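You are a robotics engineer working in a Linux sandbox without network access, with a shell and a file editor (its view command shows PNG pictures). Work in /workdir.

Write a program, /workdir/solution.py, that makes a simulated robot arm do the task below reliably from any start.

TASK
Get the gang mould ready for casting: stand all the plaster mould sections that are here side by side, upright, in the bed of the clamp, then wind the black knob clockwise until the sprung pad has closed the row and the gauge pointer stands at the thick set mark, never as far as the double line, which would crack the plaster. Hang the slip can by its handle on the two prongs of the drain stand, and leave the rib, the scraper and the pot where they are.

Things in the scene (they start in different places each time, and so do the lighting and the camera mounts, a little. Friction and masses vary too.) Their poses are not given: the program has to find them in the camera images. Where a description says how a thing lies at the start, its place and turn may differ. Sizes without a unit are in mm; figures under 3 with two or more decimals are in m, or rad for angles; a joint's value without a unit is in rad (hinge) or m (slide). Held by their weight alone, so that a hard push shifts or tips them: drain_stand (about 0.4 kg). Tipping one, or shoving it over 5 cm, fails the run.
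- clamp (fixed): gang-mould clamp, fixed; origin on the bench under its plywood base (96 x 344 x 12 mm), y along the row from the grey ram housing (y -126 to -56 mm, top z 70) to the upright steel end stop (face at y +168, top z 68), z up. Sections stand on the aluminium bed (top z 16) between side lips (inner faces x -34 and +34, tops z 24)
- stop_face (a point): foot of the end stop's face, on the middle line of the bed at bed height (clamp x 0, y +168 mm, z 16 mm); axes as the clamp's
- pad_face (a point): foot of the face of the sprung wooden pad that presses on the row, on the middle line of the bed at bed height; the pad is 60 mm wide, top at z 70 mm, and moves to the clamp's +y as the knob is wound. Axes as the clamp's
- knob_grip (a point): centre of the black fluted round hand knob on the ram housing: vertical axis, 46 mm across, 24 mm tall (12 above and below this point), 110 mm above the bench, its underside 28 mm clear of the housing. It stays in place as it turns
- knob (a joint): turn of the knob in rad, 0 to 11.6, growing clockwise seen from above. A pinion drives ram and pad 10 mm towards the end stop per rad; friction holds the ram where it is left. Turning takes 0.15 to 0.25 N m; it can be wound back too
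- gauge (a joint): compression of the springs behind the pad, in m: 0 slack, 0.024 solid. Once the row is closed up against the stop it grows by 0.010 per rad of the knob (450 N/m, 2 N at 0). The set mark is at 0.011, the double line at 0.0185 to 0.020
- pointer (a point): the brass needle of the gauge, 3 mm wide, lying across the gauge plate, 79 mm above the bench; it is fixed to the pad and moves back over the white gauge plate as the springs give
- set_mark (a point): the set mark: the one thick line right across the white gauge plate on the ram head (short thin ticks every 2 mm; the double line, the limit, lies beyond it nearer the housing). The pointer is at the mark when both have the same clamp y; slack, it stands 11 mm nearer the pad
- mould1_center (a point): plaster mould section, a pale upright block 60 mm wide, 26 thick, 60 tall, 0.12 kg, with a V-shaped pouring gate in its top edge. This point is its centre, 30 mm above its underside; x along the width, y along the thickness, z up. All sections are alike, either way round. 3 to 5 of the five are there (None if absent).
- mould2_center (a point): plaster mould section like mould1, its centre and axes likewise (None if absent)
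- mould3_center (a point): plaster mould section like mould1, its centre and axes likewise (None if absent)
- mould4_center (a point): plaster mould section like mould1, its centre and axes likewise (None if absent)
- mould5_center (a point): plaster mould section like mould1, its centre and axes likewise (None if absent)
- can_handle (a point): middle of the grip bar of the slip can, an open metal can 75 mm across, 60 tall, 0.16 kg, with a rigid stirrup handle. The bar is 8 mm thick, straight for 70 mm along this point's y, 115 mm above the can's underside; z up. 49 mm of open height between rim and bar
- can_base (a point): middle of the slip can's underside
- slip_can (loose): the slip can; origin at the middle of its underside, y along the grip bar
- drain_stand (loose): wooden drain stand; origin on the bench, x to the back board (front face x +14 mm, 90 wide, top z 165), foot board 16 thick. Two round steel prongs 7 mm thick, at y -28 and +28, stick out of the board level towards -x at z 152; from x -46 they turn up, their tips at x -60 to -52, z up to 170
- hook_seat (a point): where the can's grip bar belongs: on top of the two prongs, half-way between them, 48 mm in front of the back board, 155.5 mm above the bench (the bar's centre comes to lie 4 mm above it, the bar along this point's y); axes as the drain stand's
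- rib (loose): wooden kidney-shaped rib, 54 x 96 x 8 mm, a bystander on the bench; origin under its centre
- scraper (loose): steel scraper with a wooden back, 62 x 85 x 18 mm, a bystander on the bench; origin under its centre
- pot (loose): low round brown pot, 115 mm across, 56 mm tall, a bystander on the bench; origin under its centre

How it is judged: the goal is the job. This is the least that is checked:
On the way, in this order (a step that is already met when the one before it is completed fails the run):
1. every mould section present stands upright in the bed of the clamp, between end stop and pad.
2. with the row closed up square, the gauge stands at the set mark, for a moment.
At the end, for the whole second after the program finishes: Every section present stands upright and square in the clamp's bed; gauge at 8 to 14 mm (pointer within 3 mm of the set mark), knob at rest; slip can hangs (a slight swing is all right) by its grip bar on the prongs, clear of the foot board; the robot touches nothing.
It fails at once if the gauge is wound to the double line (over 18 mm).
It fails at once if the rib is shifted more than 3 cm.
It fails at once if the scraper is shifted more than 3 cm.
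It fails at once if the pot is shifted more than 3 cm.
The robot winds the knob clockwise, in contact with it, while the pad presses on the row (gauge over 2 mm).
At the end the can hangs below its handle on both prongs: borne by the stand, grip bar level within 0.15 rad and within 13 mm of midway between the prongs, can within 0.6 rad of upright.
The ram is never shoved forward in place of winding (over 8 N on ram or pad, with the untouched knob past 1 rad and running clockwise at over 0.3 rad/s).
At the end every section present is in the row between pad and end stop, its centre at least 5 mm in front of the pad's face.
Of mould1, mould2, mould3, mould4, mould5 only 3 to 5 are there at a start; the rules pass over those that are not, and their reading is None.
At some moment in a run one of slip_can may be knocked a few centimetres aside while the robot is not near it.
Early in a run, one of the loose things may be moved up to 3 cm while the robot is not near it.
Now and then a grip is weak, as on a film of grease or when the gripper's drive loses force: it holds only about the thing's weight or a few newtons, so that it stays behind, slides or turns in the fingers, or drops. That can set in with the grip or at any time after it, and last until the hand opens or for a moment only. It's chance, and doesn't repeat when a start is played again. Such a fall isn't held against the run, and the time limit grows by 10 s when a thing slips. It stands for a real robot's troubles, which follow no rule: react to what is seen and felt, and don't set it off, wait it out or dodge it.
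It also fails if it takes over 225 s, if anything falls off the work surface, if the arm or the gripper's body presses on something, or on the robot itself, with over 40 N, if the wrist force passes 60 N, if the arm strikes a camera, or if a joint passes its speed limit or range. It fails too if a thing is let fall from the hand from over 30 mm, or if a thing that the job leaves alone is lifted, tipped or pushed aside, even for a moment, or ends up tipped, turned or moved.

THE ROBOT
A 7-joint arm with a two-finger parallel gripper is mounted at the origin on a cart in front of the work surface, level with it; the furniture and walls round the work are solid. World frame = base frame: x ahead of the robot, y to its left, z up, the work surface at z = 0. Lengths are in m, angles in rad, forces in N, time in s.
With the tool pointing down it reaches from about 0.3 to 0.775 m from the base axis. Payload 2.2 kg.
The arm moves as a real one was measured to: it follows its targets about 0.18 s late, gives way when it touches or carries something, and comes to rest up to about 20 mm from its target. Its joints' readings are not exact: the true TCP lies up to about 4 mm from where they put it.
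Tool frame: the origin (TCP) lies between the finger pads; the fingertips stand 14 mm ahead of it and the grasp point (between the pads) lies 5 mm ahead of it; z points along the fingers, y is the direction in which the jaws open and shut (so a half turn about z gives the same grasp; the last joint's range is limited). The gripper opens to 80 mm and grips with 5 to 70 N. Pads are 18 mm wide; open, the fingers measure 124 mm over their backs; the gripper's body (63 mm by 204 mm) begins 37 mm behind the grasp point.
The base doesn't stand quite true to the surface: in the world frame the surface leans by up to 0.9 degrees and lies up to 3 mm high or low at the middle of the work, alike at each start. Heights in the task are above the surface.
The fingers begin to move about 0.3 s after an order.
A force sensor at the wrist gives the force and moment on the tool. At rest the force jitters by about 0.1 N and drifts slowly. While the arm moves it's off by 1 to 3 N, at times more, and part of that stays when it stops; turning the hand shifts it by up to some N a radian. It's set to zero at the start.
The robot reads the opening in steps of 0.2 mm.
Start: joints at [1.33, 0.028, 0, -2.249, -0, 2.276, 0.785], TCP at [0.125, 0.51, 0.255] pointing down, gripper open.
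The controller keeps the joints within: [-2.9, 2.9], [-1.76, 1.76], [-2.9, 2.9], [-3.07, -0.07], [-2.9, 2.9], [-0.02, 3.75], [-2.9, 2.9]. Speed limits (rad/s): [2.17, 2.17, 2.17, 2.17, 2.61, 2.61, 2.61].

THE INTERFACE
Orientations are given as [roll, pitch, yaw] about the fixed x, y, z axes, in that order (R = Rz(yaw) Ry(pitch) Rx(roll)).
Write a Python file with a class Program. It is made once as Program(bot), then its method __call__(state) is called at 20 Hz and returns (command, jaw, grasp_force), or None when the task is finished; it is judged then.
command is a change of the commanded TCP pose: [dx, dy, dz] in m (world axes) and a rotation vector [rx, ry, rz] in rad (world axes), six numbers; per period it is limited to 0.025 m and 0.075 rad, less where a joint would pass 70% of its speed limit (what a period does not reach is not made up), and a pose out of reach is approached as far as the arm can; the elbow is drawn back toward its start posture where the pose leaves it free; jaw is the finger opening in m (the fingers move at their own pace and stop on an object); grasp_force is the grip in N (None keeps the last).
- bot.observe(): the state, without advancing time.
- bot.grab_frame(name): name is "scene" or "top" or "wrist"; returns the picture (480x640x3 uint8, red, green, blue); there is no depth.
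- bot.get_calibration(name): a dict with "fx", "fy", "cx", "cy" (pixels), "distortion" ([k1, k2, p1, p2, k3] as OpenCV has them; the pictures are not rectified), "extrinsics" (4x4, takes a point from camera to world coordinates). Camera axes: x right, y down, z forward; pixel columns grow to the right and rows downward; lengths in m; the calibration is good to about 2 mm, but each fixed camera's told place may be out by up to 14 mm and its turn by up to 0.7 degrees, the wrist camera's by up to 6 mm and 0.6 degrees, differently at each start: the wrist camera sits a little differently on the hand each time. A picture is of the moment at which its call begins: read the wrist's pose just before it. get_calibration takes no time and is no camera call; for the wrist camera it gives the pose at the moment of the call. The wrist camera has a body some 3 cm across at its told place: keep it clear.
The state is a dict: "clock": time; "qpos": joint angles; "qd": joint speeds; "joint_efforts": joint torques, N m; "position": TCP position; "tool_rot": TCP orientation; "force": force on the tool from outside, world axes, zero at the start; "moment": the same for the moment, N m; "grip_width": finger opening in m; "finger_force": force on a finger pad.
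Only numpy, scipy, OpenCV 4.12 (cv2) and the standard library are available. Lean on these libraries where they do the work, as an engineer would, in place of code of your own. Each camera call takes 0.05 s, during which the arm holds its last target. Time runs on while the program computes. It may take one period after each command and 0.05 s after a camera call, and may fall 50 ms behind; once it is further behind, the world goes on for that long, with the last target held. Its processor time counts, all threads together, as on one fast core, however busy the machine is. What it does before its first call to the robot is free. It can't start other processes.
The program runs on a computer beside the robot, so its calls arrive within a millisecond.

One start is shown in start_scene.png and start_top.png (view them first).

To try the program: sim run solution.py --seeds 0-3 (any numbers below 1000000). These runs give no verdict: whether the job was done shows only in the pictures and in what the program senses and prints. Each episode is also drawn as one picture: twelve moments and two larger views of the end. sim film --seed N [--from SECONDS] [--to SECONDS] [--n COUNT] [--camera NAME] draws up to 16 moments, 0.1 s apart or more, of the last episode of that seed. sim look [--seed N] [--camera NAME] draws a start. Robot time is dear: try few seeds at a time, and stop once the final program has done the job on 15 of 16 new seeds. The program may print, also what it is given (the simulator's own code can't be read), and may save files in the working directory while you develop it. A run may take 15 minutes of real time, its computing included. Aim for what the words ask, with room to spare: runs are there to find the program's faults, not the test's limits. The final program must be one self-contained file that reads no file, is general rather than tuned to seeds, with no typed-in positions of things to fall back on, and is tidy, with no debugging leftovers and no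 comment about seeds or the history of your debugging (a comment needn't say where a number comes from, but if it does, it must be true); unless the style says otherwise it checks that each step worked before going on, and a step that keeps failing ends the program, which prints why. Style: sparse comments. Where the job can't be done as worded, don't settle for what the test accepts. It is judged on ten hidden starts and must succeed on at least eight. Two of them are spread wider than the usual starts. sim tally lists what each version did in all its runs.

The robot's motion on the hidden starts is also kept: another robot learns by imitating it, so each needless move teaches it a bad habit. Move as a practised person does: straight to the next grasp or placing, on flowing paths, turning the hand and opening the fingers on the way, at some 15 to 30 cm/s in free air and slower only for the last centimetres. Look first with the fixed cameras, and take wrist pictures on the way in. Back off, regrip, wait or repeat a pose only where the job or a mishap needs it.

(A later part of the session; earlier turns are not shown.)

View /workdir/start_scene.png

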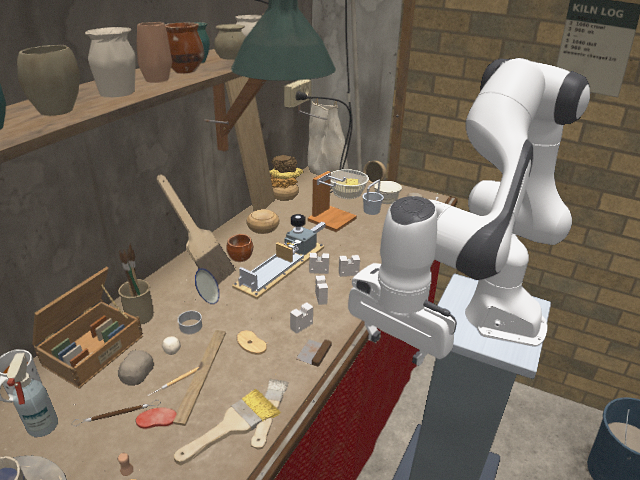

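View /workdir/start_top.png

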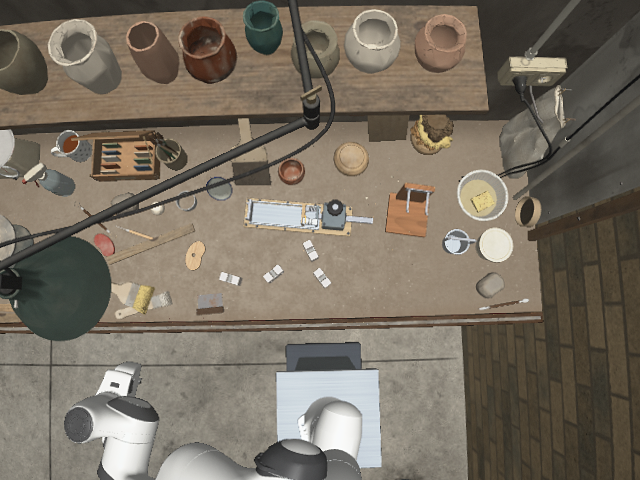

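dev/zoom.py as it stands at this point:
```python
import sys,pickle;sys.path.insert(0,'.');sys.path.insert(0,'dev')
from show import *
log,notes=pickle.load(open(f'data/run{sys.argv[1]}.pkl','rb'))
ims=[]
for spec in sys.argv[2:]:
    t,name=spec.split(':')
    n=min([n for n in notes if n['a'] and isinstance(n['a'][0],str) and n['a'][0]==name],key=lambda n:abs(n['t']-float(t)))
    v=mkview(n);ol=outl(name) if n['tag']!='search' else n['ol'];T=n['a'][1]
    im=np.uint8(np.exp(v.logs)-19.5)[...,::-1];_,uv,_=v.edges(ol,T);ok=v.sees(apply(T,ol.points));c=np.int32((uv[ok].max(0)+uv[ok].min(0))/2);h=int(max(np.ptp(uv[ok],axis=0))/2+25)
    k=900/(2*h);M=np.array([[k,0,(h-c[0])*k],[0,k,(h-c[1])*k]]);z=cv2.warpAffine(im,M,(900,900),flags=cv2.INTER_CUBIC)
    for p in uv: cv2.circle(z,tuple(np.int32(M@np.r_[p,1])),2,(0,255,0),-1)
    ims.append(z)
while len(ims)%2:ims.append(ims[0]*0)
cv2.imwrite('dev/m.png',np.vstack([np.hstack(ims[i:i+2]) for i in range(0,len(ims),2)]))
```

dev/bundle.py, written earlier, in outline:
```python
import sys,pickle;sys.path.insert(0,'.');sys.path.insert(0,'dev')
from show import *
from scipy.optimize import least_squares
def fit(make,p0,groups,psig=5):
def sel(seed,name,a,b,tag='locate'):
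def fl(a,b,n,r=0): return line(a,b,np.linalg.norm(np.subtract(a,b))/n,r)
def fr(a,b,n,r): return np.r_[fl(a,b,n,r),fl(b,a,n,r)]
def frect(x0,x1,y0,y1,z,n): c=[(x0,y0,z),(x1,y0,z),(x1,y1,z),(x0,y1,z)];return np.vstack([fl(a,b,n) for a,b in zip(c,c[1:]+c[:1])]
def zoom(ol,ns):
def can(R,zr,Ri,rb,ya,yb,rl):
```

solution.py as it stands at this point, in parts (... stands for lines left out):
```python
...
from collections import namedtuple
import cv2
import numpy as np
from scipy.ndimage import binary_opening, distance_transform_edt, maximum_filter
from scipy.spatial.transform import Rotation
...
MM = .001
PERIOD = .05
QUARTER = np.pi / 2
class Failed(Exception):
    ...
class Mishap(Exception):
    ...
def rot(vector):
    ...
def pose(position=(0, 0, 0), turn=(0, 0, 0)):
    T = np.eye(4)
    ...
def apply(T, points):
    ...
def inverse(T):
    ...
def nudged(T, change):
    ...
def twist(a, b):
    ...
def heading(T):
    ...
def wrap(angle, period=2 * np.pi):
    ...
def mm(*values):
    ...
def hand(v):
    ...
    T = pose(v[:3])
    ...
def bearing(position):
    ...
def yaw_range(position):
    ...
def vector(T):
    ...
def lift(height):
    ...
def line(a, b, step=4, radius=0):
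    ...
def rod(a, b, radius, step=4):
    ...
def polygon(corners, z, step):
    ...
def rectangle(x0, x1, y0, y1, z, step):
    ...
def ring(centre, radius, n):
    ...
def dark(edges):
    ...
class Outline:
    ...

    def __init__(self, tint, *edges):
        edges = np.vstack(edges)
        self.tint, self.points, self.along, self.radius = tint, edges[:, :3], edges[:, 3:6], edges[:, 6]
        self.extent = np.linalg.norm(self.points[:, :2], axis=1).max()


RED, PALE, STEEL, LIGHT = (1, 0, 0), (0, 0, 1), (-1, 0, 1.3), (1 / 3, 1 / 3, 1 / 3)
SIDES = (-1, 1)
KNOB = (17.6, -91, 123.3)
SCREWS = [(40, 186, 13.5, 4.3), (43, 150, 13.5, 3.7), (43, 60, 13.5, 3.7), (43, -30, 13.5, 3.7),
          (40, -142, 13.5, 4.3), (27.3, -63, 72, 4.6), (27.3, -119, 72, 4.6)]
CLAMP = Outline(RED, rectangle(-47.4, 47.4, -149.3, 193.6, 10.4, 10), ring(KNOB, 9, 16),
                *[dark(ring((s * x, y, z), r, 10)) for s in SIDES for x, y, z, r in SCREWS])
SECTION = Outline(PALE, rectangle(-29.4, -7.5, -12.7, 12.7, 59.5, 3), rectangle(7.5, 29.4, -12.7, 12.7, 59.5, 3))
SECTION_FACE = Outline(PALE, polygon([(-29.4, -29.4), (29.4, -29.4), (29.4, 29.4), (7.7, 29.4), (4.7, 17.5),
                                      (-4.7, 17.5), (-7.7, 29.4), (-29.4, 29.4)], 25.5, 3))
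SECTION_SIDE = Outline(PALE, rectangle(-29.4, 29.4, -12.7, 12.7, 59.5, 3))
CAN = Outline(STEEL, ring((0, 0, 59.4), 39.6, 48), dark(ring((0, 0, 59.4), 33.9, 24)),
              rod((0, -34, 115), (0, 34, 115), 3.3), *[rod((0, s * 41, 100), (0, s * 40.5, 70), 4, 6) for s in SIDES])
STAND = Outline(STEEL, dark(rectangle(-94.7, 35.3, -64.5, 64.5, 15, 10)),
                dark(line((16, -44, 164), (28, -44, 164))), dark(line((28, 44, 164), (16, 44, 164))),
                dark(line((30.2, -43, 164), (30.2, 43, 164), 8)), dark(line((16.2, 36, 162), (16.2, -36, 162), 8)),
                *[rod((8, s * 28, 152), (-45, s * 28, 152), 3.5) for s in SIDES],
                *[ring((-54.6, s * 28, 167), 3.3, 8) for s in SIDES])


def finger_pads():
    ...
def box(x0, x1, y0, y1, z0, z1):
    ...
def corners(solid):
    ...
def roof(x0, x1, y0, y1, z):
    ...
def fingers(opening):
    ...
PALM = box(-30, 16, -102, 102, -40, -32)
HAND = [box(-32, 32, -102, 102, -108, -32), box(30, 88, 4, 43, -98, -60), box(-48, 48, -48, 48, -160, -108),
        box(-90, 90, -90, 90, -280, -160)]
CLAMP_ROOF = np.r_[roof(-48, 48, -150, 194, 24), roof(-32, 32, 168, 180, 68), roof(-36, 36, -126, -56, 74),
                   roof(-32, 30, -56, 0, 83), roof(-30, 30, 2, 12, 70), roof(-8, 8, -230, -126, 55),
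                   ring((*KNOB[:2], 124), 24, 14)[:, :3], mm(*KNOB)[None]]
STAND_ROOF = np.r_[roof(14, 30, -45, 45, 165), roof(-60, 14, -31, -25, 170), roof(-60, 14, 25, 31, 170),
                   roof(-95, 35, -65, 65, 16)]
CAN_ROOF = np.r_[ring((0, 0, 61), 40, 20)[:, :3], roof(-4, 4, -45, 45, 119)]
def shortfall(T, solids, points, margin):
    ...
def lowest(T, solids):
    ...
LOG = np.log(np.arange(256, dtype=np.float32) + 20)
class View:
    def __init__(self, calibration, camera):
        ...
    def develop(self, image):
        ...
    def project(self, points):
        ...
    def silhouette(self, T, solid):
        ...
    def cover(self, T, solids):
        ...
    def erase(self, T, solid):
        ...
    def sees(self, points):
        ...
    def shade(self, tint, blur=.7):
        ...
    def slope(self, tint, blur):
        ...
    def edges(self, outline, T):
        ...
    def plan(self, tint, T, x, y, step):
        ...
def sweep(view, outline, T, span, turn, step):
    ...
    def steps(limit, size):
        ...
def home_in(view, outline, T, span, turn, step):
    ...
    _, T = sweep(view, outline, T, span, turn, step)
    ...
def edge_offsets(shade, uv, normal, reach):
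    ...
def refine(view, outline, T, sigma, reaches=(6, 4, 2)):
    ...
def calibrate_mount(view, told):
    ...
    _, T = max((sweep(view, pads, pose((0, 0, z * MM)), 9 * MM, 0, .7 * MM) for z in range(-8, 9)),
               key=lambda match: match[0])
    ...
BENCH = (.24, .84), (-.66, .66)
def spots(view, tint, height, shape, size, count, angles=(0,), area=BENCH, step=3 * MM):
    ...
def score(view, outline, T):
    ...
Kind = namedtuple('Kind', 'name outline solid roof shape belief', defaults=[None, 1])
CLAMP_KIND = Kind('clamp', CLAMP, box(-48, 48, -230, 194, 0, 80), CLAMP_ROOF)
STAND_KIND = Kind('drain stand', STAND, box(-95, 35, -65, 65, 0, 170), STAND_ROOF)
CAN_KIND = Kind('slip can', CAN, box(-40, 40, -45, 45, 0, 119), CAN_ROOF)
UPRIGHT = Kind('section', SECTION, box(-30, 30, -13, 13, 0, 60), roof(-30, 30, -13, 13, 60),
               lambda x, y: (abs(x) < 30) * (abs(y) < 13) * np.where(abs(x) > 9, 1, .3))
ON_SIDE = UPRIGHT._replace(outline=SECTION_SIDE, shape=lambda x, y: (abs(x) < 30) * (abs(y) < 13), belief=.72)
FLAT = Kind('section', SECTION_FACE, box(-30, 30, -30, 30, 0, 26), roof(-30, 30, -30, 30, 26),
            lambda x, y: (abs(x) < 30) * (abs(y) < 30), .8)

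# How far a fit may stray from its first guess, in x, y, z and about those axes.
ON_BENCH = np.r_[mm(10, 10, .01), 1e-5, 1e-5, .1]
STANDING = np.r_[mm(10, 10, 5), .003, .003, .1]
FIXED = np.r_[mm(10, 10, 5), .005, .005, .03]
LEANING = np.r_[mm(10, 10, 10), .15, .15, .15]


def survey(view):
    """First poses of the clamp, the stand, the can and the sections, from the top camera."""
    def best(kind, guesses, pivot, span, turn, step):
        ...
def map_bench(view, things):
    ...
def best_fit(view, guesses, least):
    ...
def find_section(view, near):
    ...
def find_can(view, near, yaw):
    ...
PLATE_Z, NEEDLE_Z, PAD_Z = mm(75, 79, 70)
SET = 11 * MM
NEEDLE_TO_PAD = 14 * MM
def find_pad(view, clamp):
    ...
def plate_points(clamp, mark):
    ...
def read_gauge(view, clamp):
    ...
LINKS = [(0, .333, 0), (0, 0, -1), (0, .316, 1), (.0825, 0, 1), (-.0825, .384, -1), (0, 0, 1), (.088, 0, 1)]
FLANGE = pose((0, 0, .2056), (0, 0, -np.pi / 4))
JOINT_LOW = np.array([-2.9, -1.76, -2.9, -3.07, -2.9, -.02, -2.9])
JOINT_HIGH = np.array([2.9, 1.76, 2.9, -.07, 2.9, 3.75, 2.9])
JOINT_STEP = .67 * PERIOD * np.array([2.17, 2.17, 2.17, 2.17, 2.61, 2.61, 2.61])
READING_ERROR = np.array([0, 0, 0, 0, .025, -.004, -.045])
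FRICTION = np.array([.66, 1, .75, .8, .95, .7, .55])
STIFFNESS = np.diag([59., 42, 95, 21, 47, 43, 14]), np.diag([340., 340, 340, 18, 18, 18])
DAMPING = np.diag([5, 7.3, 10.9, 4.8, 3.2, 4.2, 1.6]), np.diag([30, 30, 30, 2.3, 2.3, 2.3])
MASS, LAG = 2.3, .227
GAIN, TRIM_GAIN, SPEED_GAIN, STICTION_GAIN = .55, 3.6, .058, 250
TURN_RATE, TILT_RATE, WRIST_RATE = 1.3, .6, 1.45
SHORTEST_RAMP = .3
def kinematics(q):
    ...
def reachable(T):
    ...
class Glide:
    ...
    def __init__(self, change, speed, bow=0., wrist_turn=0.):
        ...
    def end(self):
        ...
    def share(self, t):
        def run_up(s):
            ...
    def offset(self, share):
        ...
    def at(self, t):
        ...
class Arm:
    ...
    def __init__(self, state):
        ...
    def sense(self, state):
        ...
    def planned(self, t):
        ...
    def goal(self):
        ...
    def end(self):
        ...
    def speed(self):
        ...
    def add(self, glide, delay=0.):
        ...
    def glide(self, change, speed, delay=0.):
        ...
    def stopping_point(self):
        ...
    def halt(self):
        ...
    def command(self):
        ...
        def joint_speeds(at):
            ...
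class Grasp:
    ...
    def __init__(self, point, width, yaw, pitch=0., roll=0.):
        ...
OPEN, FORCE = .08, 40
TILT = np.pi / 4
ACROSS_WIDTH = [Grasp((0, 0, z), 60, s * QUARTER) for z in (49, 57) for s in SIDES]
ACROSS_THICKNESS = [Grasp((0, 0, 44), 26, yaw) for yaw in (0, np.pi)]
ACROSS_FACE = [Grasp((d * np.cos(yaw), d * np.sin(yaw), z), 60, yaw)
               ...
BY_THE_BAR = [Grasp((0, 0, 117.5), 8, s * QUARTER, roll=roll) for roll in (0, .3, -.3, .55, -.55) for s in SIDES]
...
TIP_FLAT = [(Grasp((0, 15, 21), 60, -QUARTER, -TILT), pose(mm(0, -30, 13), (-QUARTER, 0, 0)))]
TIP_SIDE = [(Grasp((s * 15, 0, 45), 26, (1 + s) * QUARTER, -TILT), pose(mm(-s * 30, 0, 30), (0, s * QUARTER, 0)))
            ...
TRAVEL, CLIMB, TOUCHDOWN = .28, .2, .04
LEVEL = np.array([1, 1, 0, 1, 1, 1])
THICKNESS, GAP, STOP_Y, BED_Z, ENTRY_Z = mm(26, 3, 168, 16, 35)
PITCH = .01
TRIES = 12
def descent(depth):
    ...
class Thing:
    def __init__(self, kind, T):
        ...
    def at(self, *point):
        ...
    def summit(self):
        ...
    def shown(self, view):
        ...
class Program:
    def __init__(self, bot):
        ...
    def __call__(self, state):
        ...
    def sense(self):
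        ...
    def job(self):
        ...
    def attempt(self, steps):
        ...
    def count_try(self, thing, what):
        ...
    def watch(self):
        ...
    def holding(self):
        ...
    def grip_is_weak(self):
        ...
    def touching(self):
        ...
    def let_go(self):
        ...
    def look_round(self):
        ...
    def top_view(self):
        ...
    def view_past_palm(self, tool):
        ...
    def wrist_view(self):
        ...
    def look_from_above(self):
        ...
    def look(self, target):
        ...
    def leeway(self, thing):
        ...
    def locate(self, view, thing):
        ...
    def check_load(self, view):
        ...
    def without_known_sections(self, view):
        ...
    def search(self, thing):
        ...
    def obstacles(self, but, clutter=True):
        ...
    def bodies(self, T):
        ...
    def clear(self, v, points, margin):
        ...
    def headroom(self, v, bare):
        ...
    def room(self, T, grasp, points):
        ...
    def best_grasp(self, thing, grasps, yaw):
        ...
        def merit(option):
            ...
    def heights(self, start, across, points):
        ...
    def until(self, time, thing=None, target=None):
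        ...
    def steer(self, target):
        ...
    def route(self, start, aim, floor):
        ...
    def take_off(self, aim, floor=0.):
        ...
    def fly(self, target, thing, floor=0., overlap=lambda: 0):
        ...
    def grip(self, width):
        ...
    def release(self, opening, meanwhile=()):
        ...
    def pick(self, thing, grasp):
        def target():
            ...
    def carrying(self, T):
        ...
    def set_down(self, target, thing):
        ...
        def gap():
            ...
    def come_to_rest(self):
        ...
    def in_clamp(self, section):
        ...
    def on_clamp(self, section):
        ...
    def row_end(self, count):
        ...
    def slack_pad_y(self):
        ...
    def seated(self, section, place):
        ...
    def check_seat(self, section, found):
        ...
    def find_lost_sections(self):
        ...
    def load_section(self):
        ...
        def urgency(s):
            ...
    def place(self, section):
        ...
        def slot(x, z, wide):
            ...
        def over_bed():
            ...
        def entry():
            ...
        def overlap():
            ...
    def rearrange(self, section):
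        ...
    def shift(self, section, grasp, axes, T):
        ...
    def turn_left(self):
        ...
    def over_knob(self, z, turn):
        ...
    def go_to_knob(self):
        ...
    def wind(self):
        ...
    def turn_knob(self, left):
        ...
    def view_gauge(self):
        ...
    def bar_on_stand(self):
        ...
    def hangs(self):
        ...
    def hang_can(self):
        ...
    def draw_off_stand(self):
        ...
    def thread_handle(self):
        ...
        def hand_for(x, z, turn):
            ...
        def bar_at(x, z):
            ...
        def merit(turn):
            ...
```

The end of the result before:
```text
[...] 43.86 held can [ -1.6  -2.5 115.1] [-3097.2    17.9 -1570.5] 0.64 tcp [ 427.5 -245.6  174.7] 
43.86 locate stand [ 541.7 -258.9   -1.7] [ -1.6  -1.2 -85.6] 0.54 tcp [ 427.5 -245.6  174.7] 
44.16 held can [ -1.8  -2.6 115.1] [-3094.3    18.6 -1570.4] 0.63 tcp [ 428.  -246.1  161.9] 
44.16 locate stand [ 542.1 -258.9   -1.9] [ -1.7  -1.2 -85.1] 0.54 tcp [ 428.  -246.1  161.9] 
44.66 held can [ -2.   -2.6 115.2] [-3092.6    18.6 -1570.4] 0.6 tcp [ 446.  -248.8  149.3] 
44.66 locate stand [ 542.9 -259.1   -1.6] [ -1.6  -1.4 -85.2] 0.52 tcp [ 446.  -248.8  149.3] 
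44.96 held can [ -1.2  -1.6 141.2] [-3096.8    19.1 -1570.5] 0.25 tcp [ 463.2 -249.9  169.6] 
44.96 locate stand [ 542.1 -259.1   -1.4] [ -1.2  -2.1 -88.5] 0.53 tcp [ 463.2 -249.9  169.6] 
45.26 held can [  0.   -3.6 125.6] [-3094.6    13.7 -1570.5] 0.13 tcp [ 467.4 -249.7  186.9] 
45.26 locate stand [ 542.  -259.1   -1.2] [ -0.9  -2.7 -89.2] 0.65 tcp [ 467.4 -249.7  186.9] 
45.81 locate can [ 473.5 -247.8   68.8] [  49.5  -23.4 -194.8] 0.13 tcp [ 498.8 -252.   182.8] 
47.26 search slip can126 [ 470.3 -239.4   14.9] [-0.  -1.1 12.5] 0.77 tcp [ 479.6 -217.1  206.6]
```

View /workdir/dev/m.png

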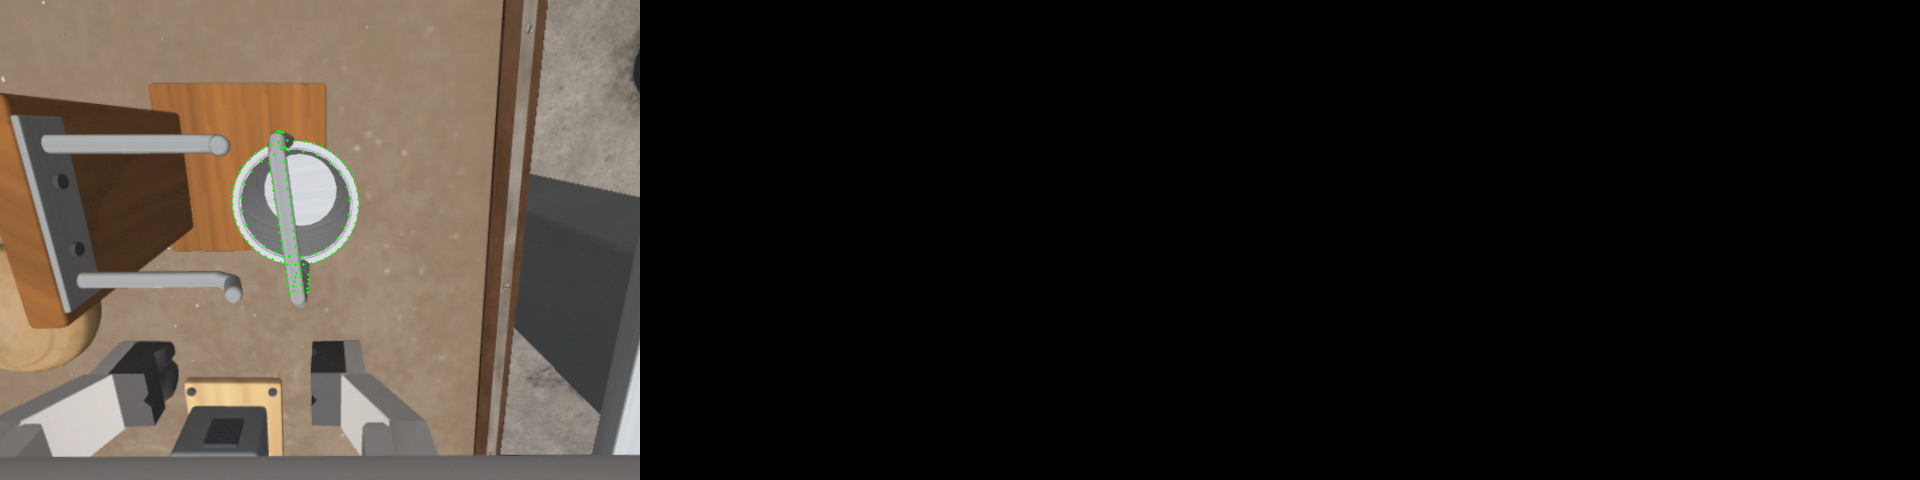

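```bash
cd /workdir && python3 dev/zoom.py 7 39.39:can 40.14:can 40.59:can 43.86:can
```

View /workdir/dev/m.png

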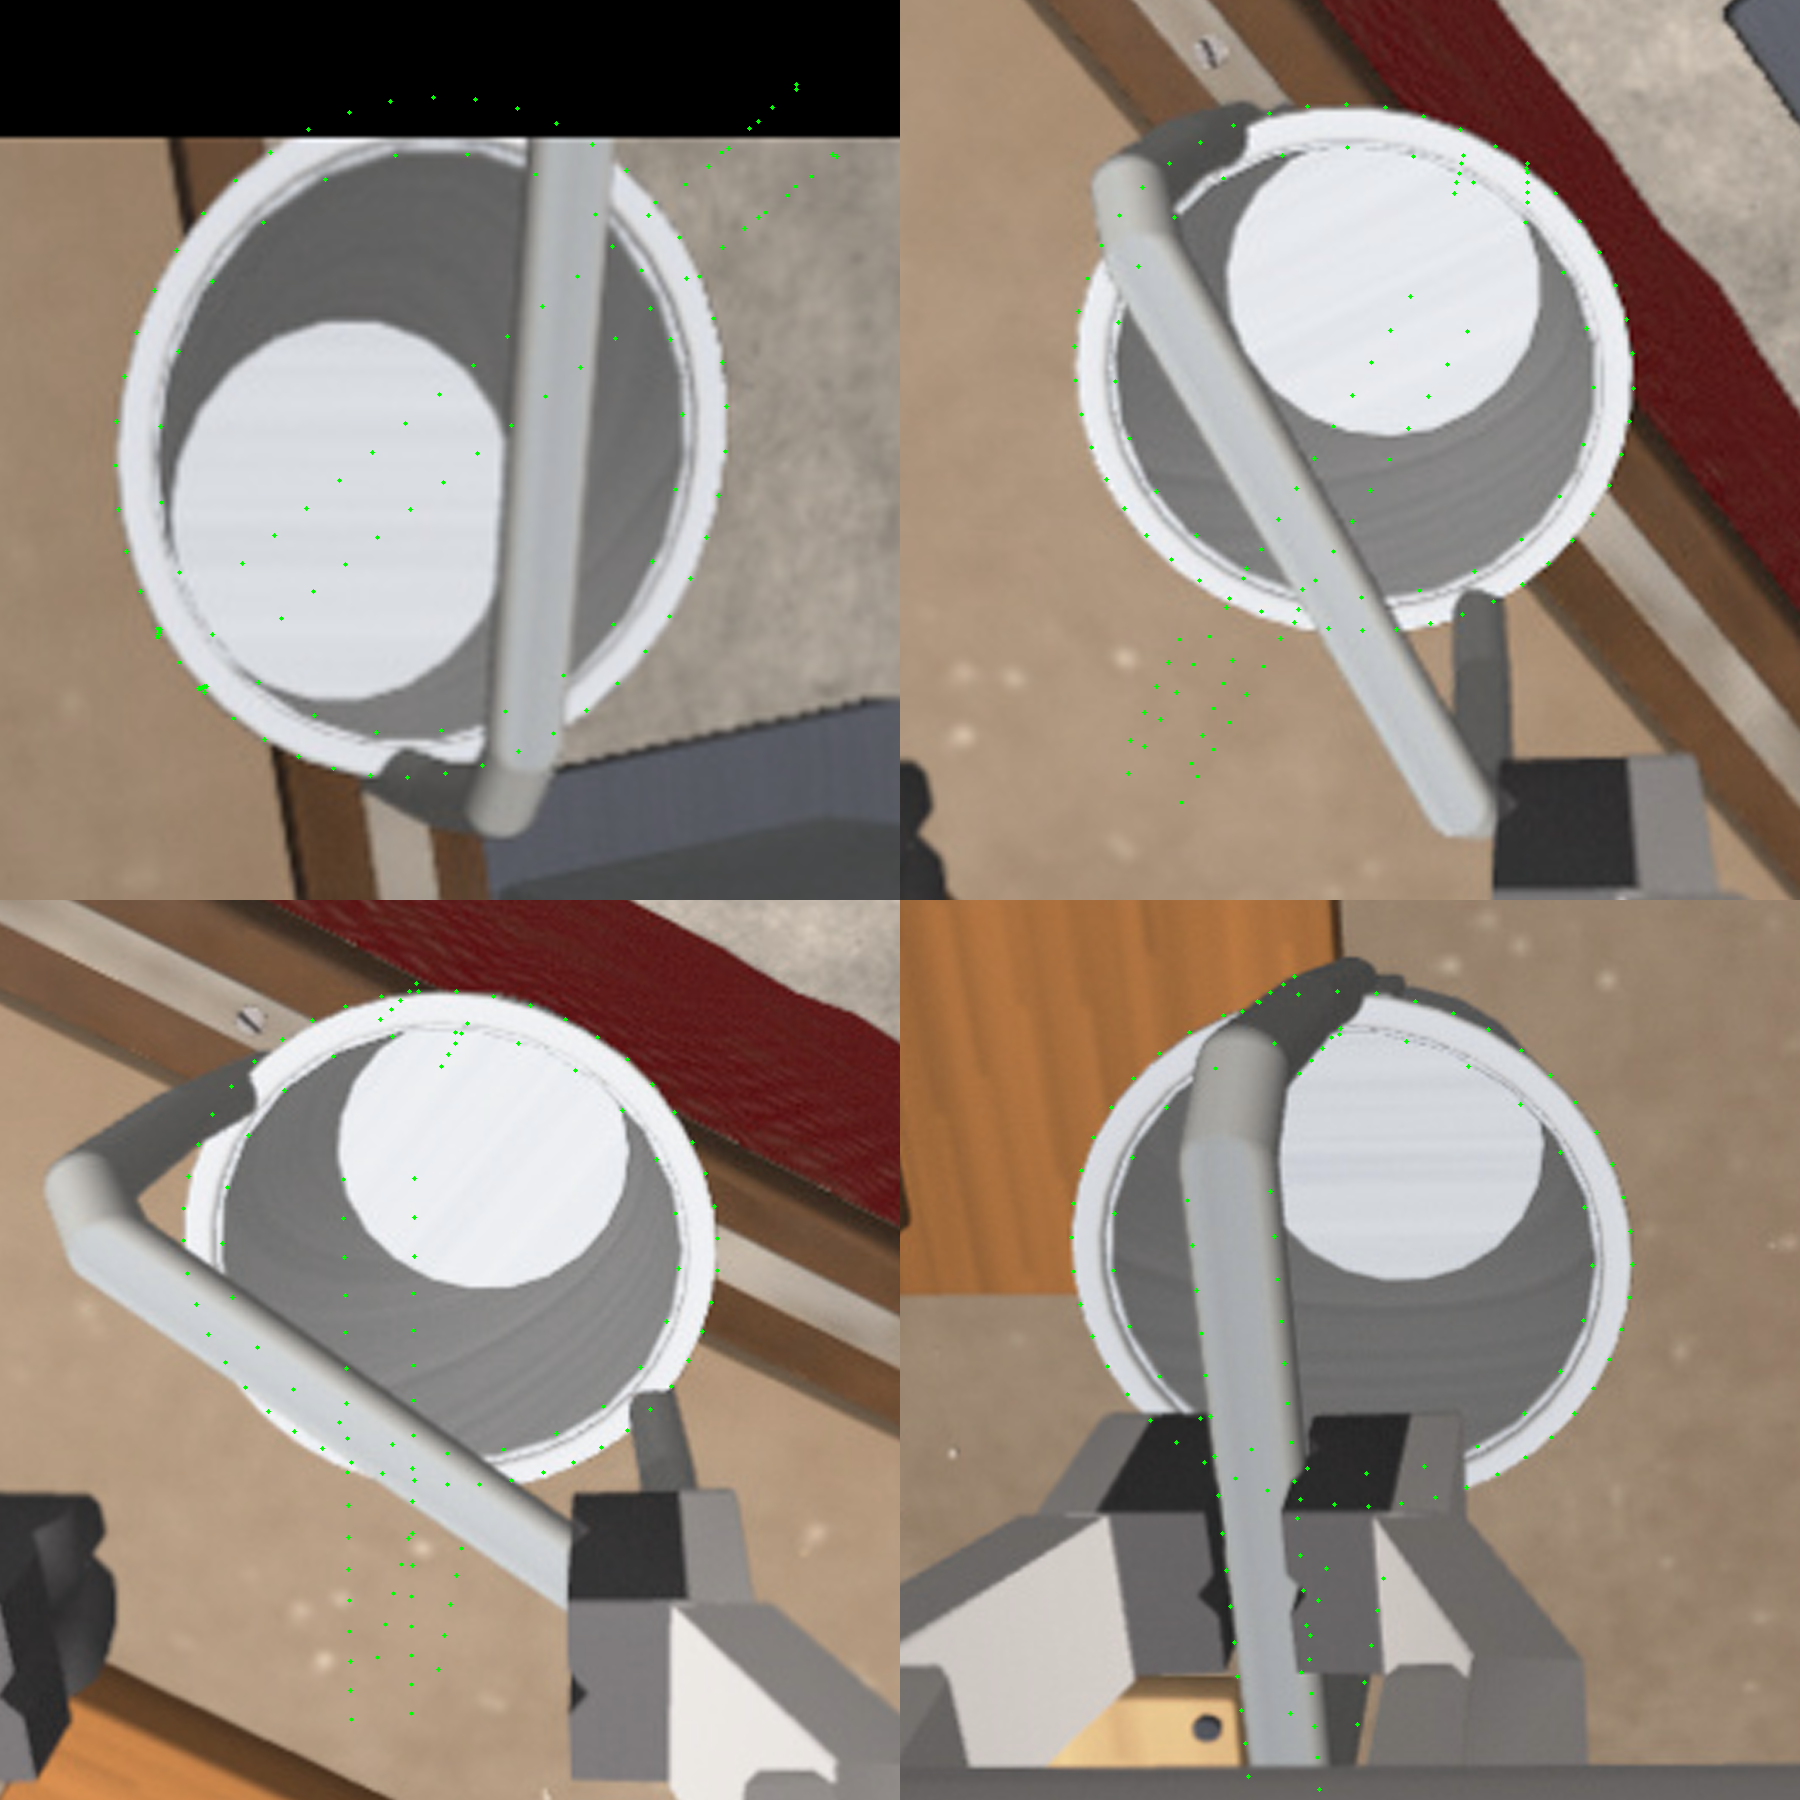

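```bash
cd /workdir && cat > dev/bc.py <<'E'
import sys,time;sys.path.insert(0,'dev')
from bundle import *
def can(R,zr,Ri,rb,ya,rl,t=PALE):
    return Outline(t,ring((0,0,zr),R,40),dark(ring((0,0,zr),Ri,24)),fr((0,-34,115),(0,34,115),22,rb),*[dark(fr((0,s*ya,100),(0,s*ya,70),4,rl)) for s in SIDES])
G=[sel(k,'can',0,999) for k in (2,3,10,21)];G=[[n for n in g if n['a'][1][2,3]<.01] for g in G]
o=fit(can,dict(R=39.5,zr=59.4,Ri=34,rb=3.3,ya=41,rl=4),G)
for f in ('run7','run2','run3','run10','run21','old4'):
    for n in pickle.load(open(f'data/{f}.pkl','rb'))[1]:
        if n['tag']=='locate' and n['a'][0]=='can' and n['a'][1][2,3]<.012:
            T0=pose(n['a'][1][:3,3]*[1,1,0]+mm(30,-20,0),(0,0,heading(n['a'][1])+.5));out=[]
            for ol in (CAN,o):
                v=mkview(n);t=time.process_time();sc,T=home_in(v,ol,T0,.08,QUARTER,.08/14);T,q=refine(v,ol,T,STANDING);out+=[T[:3,3]*1000,round(wrap(heading(T),np.pi),2),round(q,2),round(float(score(v,ol,T)),2),'|']
            print(f,round(n['t'],1),*out,round(time.process_time()-t,3))
for k in range(24):
    d=pickle.load(open(f'data/start{k}.pkl','rb'));c,im=d['top'];v=View(c,c['extrinsics']).develop(im)
    rims = spots(v, STEEL, .06, lambda x, y: np.hypot(x, y) < 39, 54, 4);out=[]
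    for ol in (CAN,o):
        r=sorted([home_in(v,ol,T,9*MM,QUARTER,3*MM) for T in rims],key=lambda m:-m[0]);T,q=refine(v,ol,r[0][1],ON_BENCH,(2,1));out+=[[round(float(x[0]),2) for x in r[:2]],T[:2,3]*1000,round(wrap(heading(T),np.pi),2),round(q,2),round(float(score(v,ol,T)),2),'|']
    print(k,*out)
E
python3 dev/bc.py
```

```text
{'R': 39.24, 'zr': 59.44, 'Ri': 33.85, 'rb': 3.41, 'ya': 40.15, 'rl': 5.1} inl 0.86 med 0.29
[ 453.36 -280.09   -0.4 ] [-17.1   -2.33 502.09]
[ 317.2  -346.88   -2.24] [  11.49  -16.3  -288.57]
[ 494.27 -192.09   -1.27] [   -7.48    -1.1  -1519.52]
[ 486.6  -415.36    1.37] [   -1.5    -12.21 -1214.29]
run7 39.4 [ 291.37 -288.13   -4.92] -0.09 0.56 0.33 | [ 291.61 -287.98   -3.53] -0.5 0.6 0.47 | 0.128
run7 40.1 [ 290.82 -288.15   -7.64] -0.21 0.53 0.41 | [ 289.82 -288.42   -6.34] -0.21 0.52 0.57 | 0.027
run7 40.6 [ 290.9  -288.78   -5.19] -0.26 0.51 0.42 | [ 290.68 -288.62   -7.01] -0.21 0.55 0.5 | 0.036
run2 44.2 [ 452.45 -279.6    -0.13] 0.49 0.63 0.31 | [ 453.03 -279.36    1.08] 0.49 0.64 0.39 | 0.036
run2 44.6 [ 452.49 -279.56   -1.26] 0.54 0.67 0.44 | [ 452.4  -279.85   -0.78] 0.48 0.69 0.61 | 0.029
run2 45.0 [ 452.92 -279.09   -1.58] 0.5 0.78 0.56 | [ 452.84 -279.08   -1.08] 0.51 0.77 0.71 | 0.029
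run2 45.3 [ 453.14 -278.72   -1.7 ] 0.5 0.75 0.55 | [ 453.08 -278.78   -1.29] 0.51 0.77 0.71 | 0.03
run3 47.9 [ 316.2  -346.68   -3.27] -0.25 0.65 0.37 | [ 316.05 -346.62   -0.95] -0.28 0.61 0.45 | 0.035
run3 48.3 [ 316.19 -347.2    -2.82] -0.28 0.65 0.61 | [ 315.86 -347.28   -1.81] -0.28 0.75 0.68 | 0.029
run3 48.6 [ 316.14 -347.46   -2.63] -0.29 0.63 0.55 | [ 315.68 -347.45   -2.84] -0.29 0.62 0.67 | 0.029
run10 44.8 [ 494.98 -191.8    -2.42] -1.53 0.69 0.47 | [ 495.09 -191.76   -1.62] -1.54 0.77 0.67 | 0.028
run10 45.5 [ 494.7  -191.71   -1.7 ] -1.52 0.73 0.49 | [ 494.89 -191.87   -1.04] -1.52 0.73 0.59 | 0.025
run10 46.0 [ 494.3  -192.03   -1.66] -1.52 0.74 0.48 | [ 494.58 -192.17   -0.77] -1.52 0.77 0.6 | 0.027
run10 46.3 [ 494.21 -192.22   -1.57] -1.52 0.72 0.53 | [ 494.53 -192.38   -0.68] -1.52 0.78 0.66 | 0.028
run21 38.4 [ 485.38 -415.51    0.16] -1.22 0.69 0.44 | [ 485.97 -414.95    1.18] -1.21 0.67 0.55 | 0.031
run21 39.0 [ 486.14 -414.56    0.4 ] -1.21 0.74 0.53 | [ 486.3  -414.28    0.76] -1.22 0.78 0.7 | 0.025
run21 39.3 [ 486.07 -414.19    0.49] -1.21 0.69 0.58 | [ 486.62 -414.21    1.68] -1.21 0.73 0.68 | 0.027
run21 39.7 [ 485.92 -414.34    0.31] -1.21 0.64 0.51 | [ 486.56 -414.2     1.86] -1.21 0.67 0.67 | 0.029
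old4 51.1 [ 333.34 -389.21   -1.76] 0.98 0.83 0.43 | [ 333.88 -388.15    0.01] 0.95 0.78 0.49 | 0.025
old4 52.4 [ 333.85 -389.5    -1.44] 0.97 0.75 0.59 | [ 333.5  -389.16   -0.33] 0.99 0.78 0.67 | 0.025
old4 52.7 [ 333.89 -389.4    -1.27] 0.97 0.77 0.58 | [ 333.53 -389.09   -0.2 ] 0.99 0.79 0.67 | 0.026
old4 52.9 [ 333.87 -389.42   -1.44] 0.98 0.76 0.55 | [ 333.55 -389.04   -0.17] 1.0 0.77 0.68 | 0.026
old4 53.2 [ 333.89 -389.41   -1.55] 0.98 0.75 0.62 | [ 333.65 -389.01   -0.54] 1.0 0.77 0.7 | 0.027
old4 53.4 [ 333.84 -389.34   -1.54] 0.99 0.79 0.63 | [ 333.71 -388.98   -0.7 ] 0.99 0.8 0.73 | 0.032
old4 53.7 [ 333.94 -389.35   -1.8 ] 0.98 0.74 0.58 | [ 333.64 -388.88   -0.86] 0.99 0.8 0.72 | 0.028
old4 53.9 [ 333.96 -389.26   -1.67] 0.98 0.7 0.54 | [ 333.6  -388.85   -1.03] 0.99 0.76 0.66 | 0.031
old4 56.5 [ 327.31 -398.17   -1.63] 0.97 0.81 0.59 | [ 327.36 -397.95   -0.72] 0.98 0.84 0.74 | 0.025
old4 56.7 [ 327.26 -398.12   -1.67] 0.98 0.84 0.59 | [ 327.36 -397.91   -0.69] 0.98 0.83 0.73 | 0.025
old4 57.0 [ 327.14 -398.13   -1.5 ] 0.98 0.82 0.59 | [ 327.18 -397.87   -0.57] 0.98 0.86 0.78 | 0.026
old4 57.2 [ 327.01 -398.1    -1.41] 0.98 0.74 0.59 | [ 326.74 -397.65   -0.1 ] 1.0 0.76 0.71 | 0.028
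old4 57.5 [ 327.16 -398.17   -1.76] 0.98 0.77 0.59 | [ 326.87 -397.75   -0.67] 0.99 0.77 0.7 | 0.027
old4 57.7 [ 327.17 -398.12   -1.74] 0.98 0.76 0.58 | [ 326.89 -397.68   -0.93] 0.98 0.78 0.7 | 0.028
old4 58.0 [ 327.24 -398.09   -1.72] 0.97 0.71 0.54 | [ 326.87 -397.64   -1.  ] 0.98 0.75 0.67 | 0.031
0 [0.48, 0.24] [ 407.95 -329.12] -0.07 0.69 0.48 | [0.53, 0.34] [ 407.4  -330.05] -0.02 0.72 0.54 |
1 [0.55, 0.24] [ 357.48 -277.48] 0.22 0.74 0.52 | [0.63, 0.23] [ 358.46 -277.89] 0.16 0.78 0.63 |
2 [0.48, 0.22] [ 425.29 -248.79] 0.41 0.7 0.49 | [0.52, 0.21] [ 425.84 -248.95] 0.39 0.77 0.53 |
3 [0.5, 0.26] [ 357.97 -357.02] -0.2 0.75 0.5 | [0.59, 0.3] [ 360.73 -358.65] -0.45 0.76 0.59 |
4 [0.55, 0.25] [ 320.7  -374.37] 0.99 0.71 0.54 | [0.58, 0.26] [ 321.44 -374.89] 1.0 0.72 0.56 |
5 [0.54, 0.22] [ 364.61 -351.16] -1.15 0.71 0.54 | [0.54, 0.24] [ 364.43 -350.97] -1.15 0.7 0.53 |
6 [0.51, 0.22] [ 403.01 -353.72] -0.24 0.7 0.5 | [0.63, 0.26] [ 403.79 -354.56] -0.35 0.77 0.62 |
7 [0.54, 0.2] [ 350.47 -306.13] -0.29 0.76 0.53 | [0.63, 0.27] [ 351.07 -306.98] -0.35 0.8 0.63 |
8 [0.6, 0.28] [ 440.75 -421.38] 0.58 0.79 0.59 | [0.67, 0.29] [ 440.42 -420.94] 0.6 0.77 0.67 |
9 [0.61, 0.24] [ 492.93 -393.79] 0.28 0.79 0.6 | [0.69, 0.32] [ 492.8  -394.09] 0.29 0.79 0.66 |
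10 [0.47, 0.23] [ 460.19 -250.5 ] -1.53 0.76 0.47 | [0.49, 0.31] [ 460.62 -250.55] -1.52 0.72 0.49 |
11 [0.47, 0.21] [ 317.51 -323.72] -0.91 0.73 0.47 | [0.53, 0.27] [ 316.59 -324.7 ] -0.98 0.76 0.52 |
12 [0.48, 0.25] [ 464.6  -339.21] -1.18 0.78 0.48 | [0.61, 0.32] [ 464.49 -339.39] -1.17 0.8 0.59 |
13 [0.48, 0.21] [ 426.14 -311.59] -1.09 0.71 0.47 | [0.56, 0.24] [ 425.83 -311.81] -1.08 0.73 0.54 |
14 [0.48, 0.24] [ 472.83 -354.13] -0.82 0.79 0.48 | [0.58, 0.35] [ 472.49 -354.66] -0.87 0.77 0.56 |
15 [0.6, 0.24] [ 362.55 -368.91] 0.25 0.75 0.59 | [0.68, 0.28] [ 363.08 -369.21] 0.22 0.77 0.67 |
16 [0.56, 0.24] [ 415.05 -252.  ] 0.02 0.73 0.56 | [0.6, 0.33] [ 414.87 -252.06] 0.03 0.72 0.56 |
17 [0.57, 0.26] [ 442.42 -324.64] 0.67 0.76 0.56 | [0.63, 0.27] [ 442.62 -324.65] 0.69 0.77 0.63 |
18 [0.49, 0.26] [ 405.3  -383.46] 0.88 0.74 0.49 | [0.57, 0.36] [ 405.32 -384.05] 0.84 0.69 0.57 |
19 [0.52, 0.24] [ 356.3  -396.53] 0.86 0.76 0.52 | [0.62, 0.22] [ 356.93 -396.8 ] 0.81 0.76 0.61 |
20 [0.49, 0.24] [ 375.26 -284.97] -0.62 0.74 0.47 | [0.6, 0.33] [ 375.24 -286.02] -0.67 0.76 0.56 |
21 [0.57, 0.2] [ 538.99 -346.93] -1.23 0.84 0.58 | [0.68, 0.35] [ 538.95 -346.95] -1.24 0.84 0.67 |
22 [0.55, 0.25] [ 430.35 -353.95] -0.11 0.75 0.56 | [0.63, 0.31] [ 432.48 -354.75] -0.41 0.74 0.62 |
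23 [0.46, 0.24] [ 359.07 -302.87] -1.14 0.66 0.46 | [0.44, 0.28] [ 359.38 -301.81] -1.17 0.72 0.44 |
```

```bash
cd /workdir && python3 - <<'E'
exec(open('dev/ed.py').read())
between("CAN = Outline(","STAND = Outline",'''CAN = Outline(TIN, ring((0, 0, 59.4), 39.4, 40), dark(ring((0, 0, 59.4), 33.9, 24)),
              rod((0, -34, 115), (0, 34, 115), 3.4, 3))
''')
rep("RED, PALE, STEEL, LIGHT = (1, 0, 0), (0, 0, 1), (-1, 0, 1.3), (1 / 3, 1 / 3, 1 / 3)","RED, PALE, TIN, STEEL, LIGHT = (1, 0, 0), (0, 0, 1), (-.4, 0, 1.15), (-1, 0, 1.3), (1 / 3, 1 / 3, 1 / 3)")
rep("FIXED = np.r_","TIPPY = np.r_[mm(10, 10, 5), .03, .03, .1]\nFIXED = np.r_")
save()
r=open('dev/bc.py').read()
r=r.replace("o=fit(can,dict(R=39.5,zr=59.4,Ri=34,rb=3.3,ya=41,rl=4),G)","").replace("(CAN,o)","(CAN,)").replace("T,q=refine(v,ol,T,STANDING)","T,q=refine(v,ol,T,TIPPY);T=home_in(v,ol,T,.004,.6,.002)[1];T,q=refine(v,ol,T,TIPPY);out+=[rv(T)[:2]*1000,apply(T,mm(0,0,115))*1000]")
open('dev/bc.py','w').write(r)
E
python3 dev/bc.py
```

```text
run7 39.4 [4.3 1.5] [ 291.37 -288.38  110.49] [ 291.46 -287.86   -4.51] -0.49 0.58 0.46 | 0.047
run7 40.1 [  6.29 -44.57] [ 288.2  -288.71  112.27] [ 293.37 -289.06   -2.61] -0.21 0.88 0.83 | 0.041
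run7 40.6 [  2.39 -51.56] [ 287.91 -288.54  112.11] [ 293.76 -289.52   -2.74] -0.21 0.75 0.66 | 0.037
run2 44.2 [-13.75  -2.52] [ 452.32 -278.79  115.56] [ 453.32 -280.05    0.57] 0.49 0.72 0.42 | 0.039
run2 44.6 [ -3.5 -10.3] [ 451.93 -279.76  114.42] [ 453.17 -279.59   -0.57] 0.46 0.76 0.74 | 0.037
run2 45.0 [-5.68 -0.4 ] [ 452.62 -278.65  113.58] [ 452.98 -279.2    -1.42] 0.51 0.87 0.81 | 0.034
run2 45.3 [-12.42  -3.11] [ 452.54 -278.09  113.71] [ 453.54 -279.17   -1.28] 0.5 0.9 0.85 | 0.037
run3 47.9 [  2.18 -17.17] [ 315.1  -346.59  111.99] [ 317.07 -346.91   -2.99] -0.29 0.89 0.59 | 0.049
run3 48.3 [  2.79 -17.1 ] [ 315.13 -347.09  112.41] [ 317.11 -347.35   -2.57] -0.29 0.85 0.67 | 0.038
run3 48.6 [ -0.11 -17.47] [ 315.11 -347.26  112.86] [ 317.04 -347.83   -2.12] -0.28 0.86 0.77 | 0.037
run10 44.8 [ 9.99 -0.91] [ 494.29 -191.79  112.82] [ 495.44 -191.84   -2.18] -1.53 0.86 0.71 | 0.036
run10 45.5 [ 9.71 -1.1 ] [ 494.08 -191.77  113.46] [ 495.2  -191.84   -1.54] -1.52 0.83 0.65 | 0.034
run10 46.0 [ 5.31 -1.93] [ 494.11 -192.04  113.83] [ 494.73 -192.23   -1.17] -1.52 0.85 0.68 | 0.039
run10 46.3 [ 3.35 -0.63] [ 494.16 -192.28  113.93] [ 494.55 -192.34   -1.07] -1.52 0.89 0.74 | 0.041
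run21 38.4 [ -3.84 -14.31] [ 485.76 -414.37  116.41] [ 485.9  -416.07    1.42] -1.23 0.82 0.63 | 0.042
run21 39.0 [ -2.47 -12.36] [ 486.22 -413.99  115.82] [ 486.45 -415.42    0.83] -1.22 0.89 0.78 | 0.037
run21 39.3 [ -0.22 -13.42] [ 486.04 -413.85  115.6 ] [ 486.56 -415.31    0.61] -1.21 0.9 0.81 | 0.035
run21 39.7 [  3.2  -12.78] [ 485.8  -413.88  115.71] [ 486.66 -415.13    0.72] -1.21 0.89 0.8 | 0.041
old4 51.1 [-10.14   4.95] [ 333.26 -388.17  114.17] [ 333.9  -389.3    -0.83] 0.97 0.85 0.53 | 0.031
old4 52.4 [-11.18   1.44] [ 333.22 -388.97  113.89] [ 334.2  -389.81   -1.1 ] 0.99 0.86 0.75 | 0.035
old4 52.7 [-10.22   1.1 ] [ 333.3  -388.93  114.04] [ 334.21 -389.68   -0.96] 0.99 0.87 0.75 | 0.032
old4 52.9 [-6.19  1.98] [ 333.51 -388.98  114.03] [ 333.98 -389.56   -0.97] 0.99 0.87 0.74 | 0.032
old4 53.2 [-7.3   0.99] [ 333.5  -389.    113.73] [ 334.14 -389.56   -1.27] 1.0 0.85 0.79 | 0.033
old4 53.4 [-9.8  1.5] [ 333.42 -388.86  113.64] [ 334.27 -389.62   -1.35] 0.99 0.9 0.83 | 0.035
old4 53.7 [-7.03  2.1 ] [ 333.56 -388.83  113.61] [ 334.1  -389.48   -1.38] 0.99 0.89 0.81 | 0.034
old4 53.9 [-9.86  3.71] [ 333.44 -388.63  113.53] [ 334.16 -389.6    -1.47] 1.0 0.89 0.78 | 0.04
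old4 56.5 [-4.63 -0.58] [ 327.09 -397.94  113.64] [ 327.57 -398.18   -1.36] 0.98 0.92 0.8 | 0.033
old4 56.7 [-3.39 -1.19] [ 327.11 -397.96  113.67] [ 327.51 -398.06   -1.33] 0.98 0.92 0.81 | 0.032
old4 57.0 [-4.47 -1.22] [ 326.95 -397.93  113.71] [ 327.45 -398.1    -1.29] 0.99 0.92 0.81 | 0.034
old4 57.2 [-6.45 -0.93] [ 326.7  -397.8   113.81] [ 327.38 -398.12   -1.18] 0.99 0.85 0.78 | 0.035
old4 57.5 [-6.9   0.49] [ 326.75 -397.77  113.58] [ 327.38 -398.25   -1.42] 0.99 0.87 0.82 | 0.034
old4 57.7 [-7.94  1.54] [ 326.73 -397.62  113.45] [ 327.39 -398.27   -1.55] 0.99 0.9 0.82 | 0.038
old4 58.0 [-11.3    2.88] [ 326.64 -397.43  113.51] [ 327.55 -398.42   -1.48] 0.99 0.88 0.78 | 0.039
0 [0.54, 0.3] [ 409.43 -329.73] -0.23 0.75 0.54 |
1 [0.61, 0.19] [ 357.76 -277.65] 0.17 0.75 0.59 |
2 [0.51, 0.19] [ 425.04 -248.98] 0.44 0.77 0.51 |
3 [0.62, 0.26] [ 360.   -357.59] -0.39 0.74 0.61 |
4 [0.69, 0.25] [ 321.48 -374.83] 0.98 0.84 0.69 |
5 [0.67, 0.24] [ 364.49 -351.  ] -1.14 0.8 0.67 |
6 [0.67, 0.28] [ 403.28 -354.55] -0.29 0.79 0.66 |
7 [0.64, 0.24] [ 350.6  -306.72] -0.35 0.8 0.64 |
8 [0.76, 0.25] [ 439.72 -421.66] 0.77 0.88 0.76 |
9 [0.74, 0.3] [ 492.95 -393.93] 0.27 0.83 0.73 |
10 [0.56, 0.26] [ 460.2  -250.63] -1.52 0.76 0.57 |
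11 [0.58, 0.26] [ 316.89 -324.32] -0.93 0.75 0.58 |
12 [0.72, 0.31] [ 464.46 -339.39] -1.18 0.89 0.72 |
13 [0.66, 0.2] [ 426.   -311.69] -1.09 0.81 0.65 |
14 [0.69, 0.29] [ 472.61 -354.52] -0.85 0.87 0.68 |
15 [0.71, 0.27] [ 361.45 -369.09] 0.35 0.79 0.7 |
16 [0.65, 0.28] [ 415.06 -252.19] 0.01 0.76 0.63 |
17 [0.73, 0.28] [ 441.58 -325.  ] 0.88 0.85 0.72 |
18 [0.65, 0.32] [ 405.19 -384.35] 1.0 0.81 0.65 |
19 [0.7, 0.24] [ 356.64 -396.91] 0.88 0.81 0.7 |
20 [0.68, 0.28] [ 374.8 -286.5] -0.68 0.84 0.68 |
21 [0.8, 0.29] [ 538.67 -347.06] -1.23 0.89 0.8 |
22 [0.68, 0.29] [ 431.76 -354.53] -0.29 0.75 0.68 |
23 [0.42, 0.28] [ 359.23 -301.8 ] -1.18 0.72 0.42 |
```

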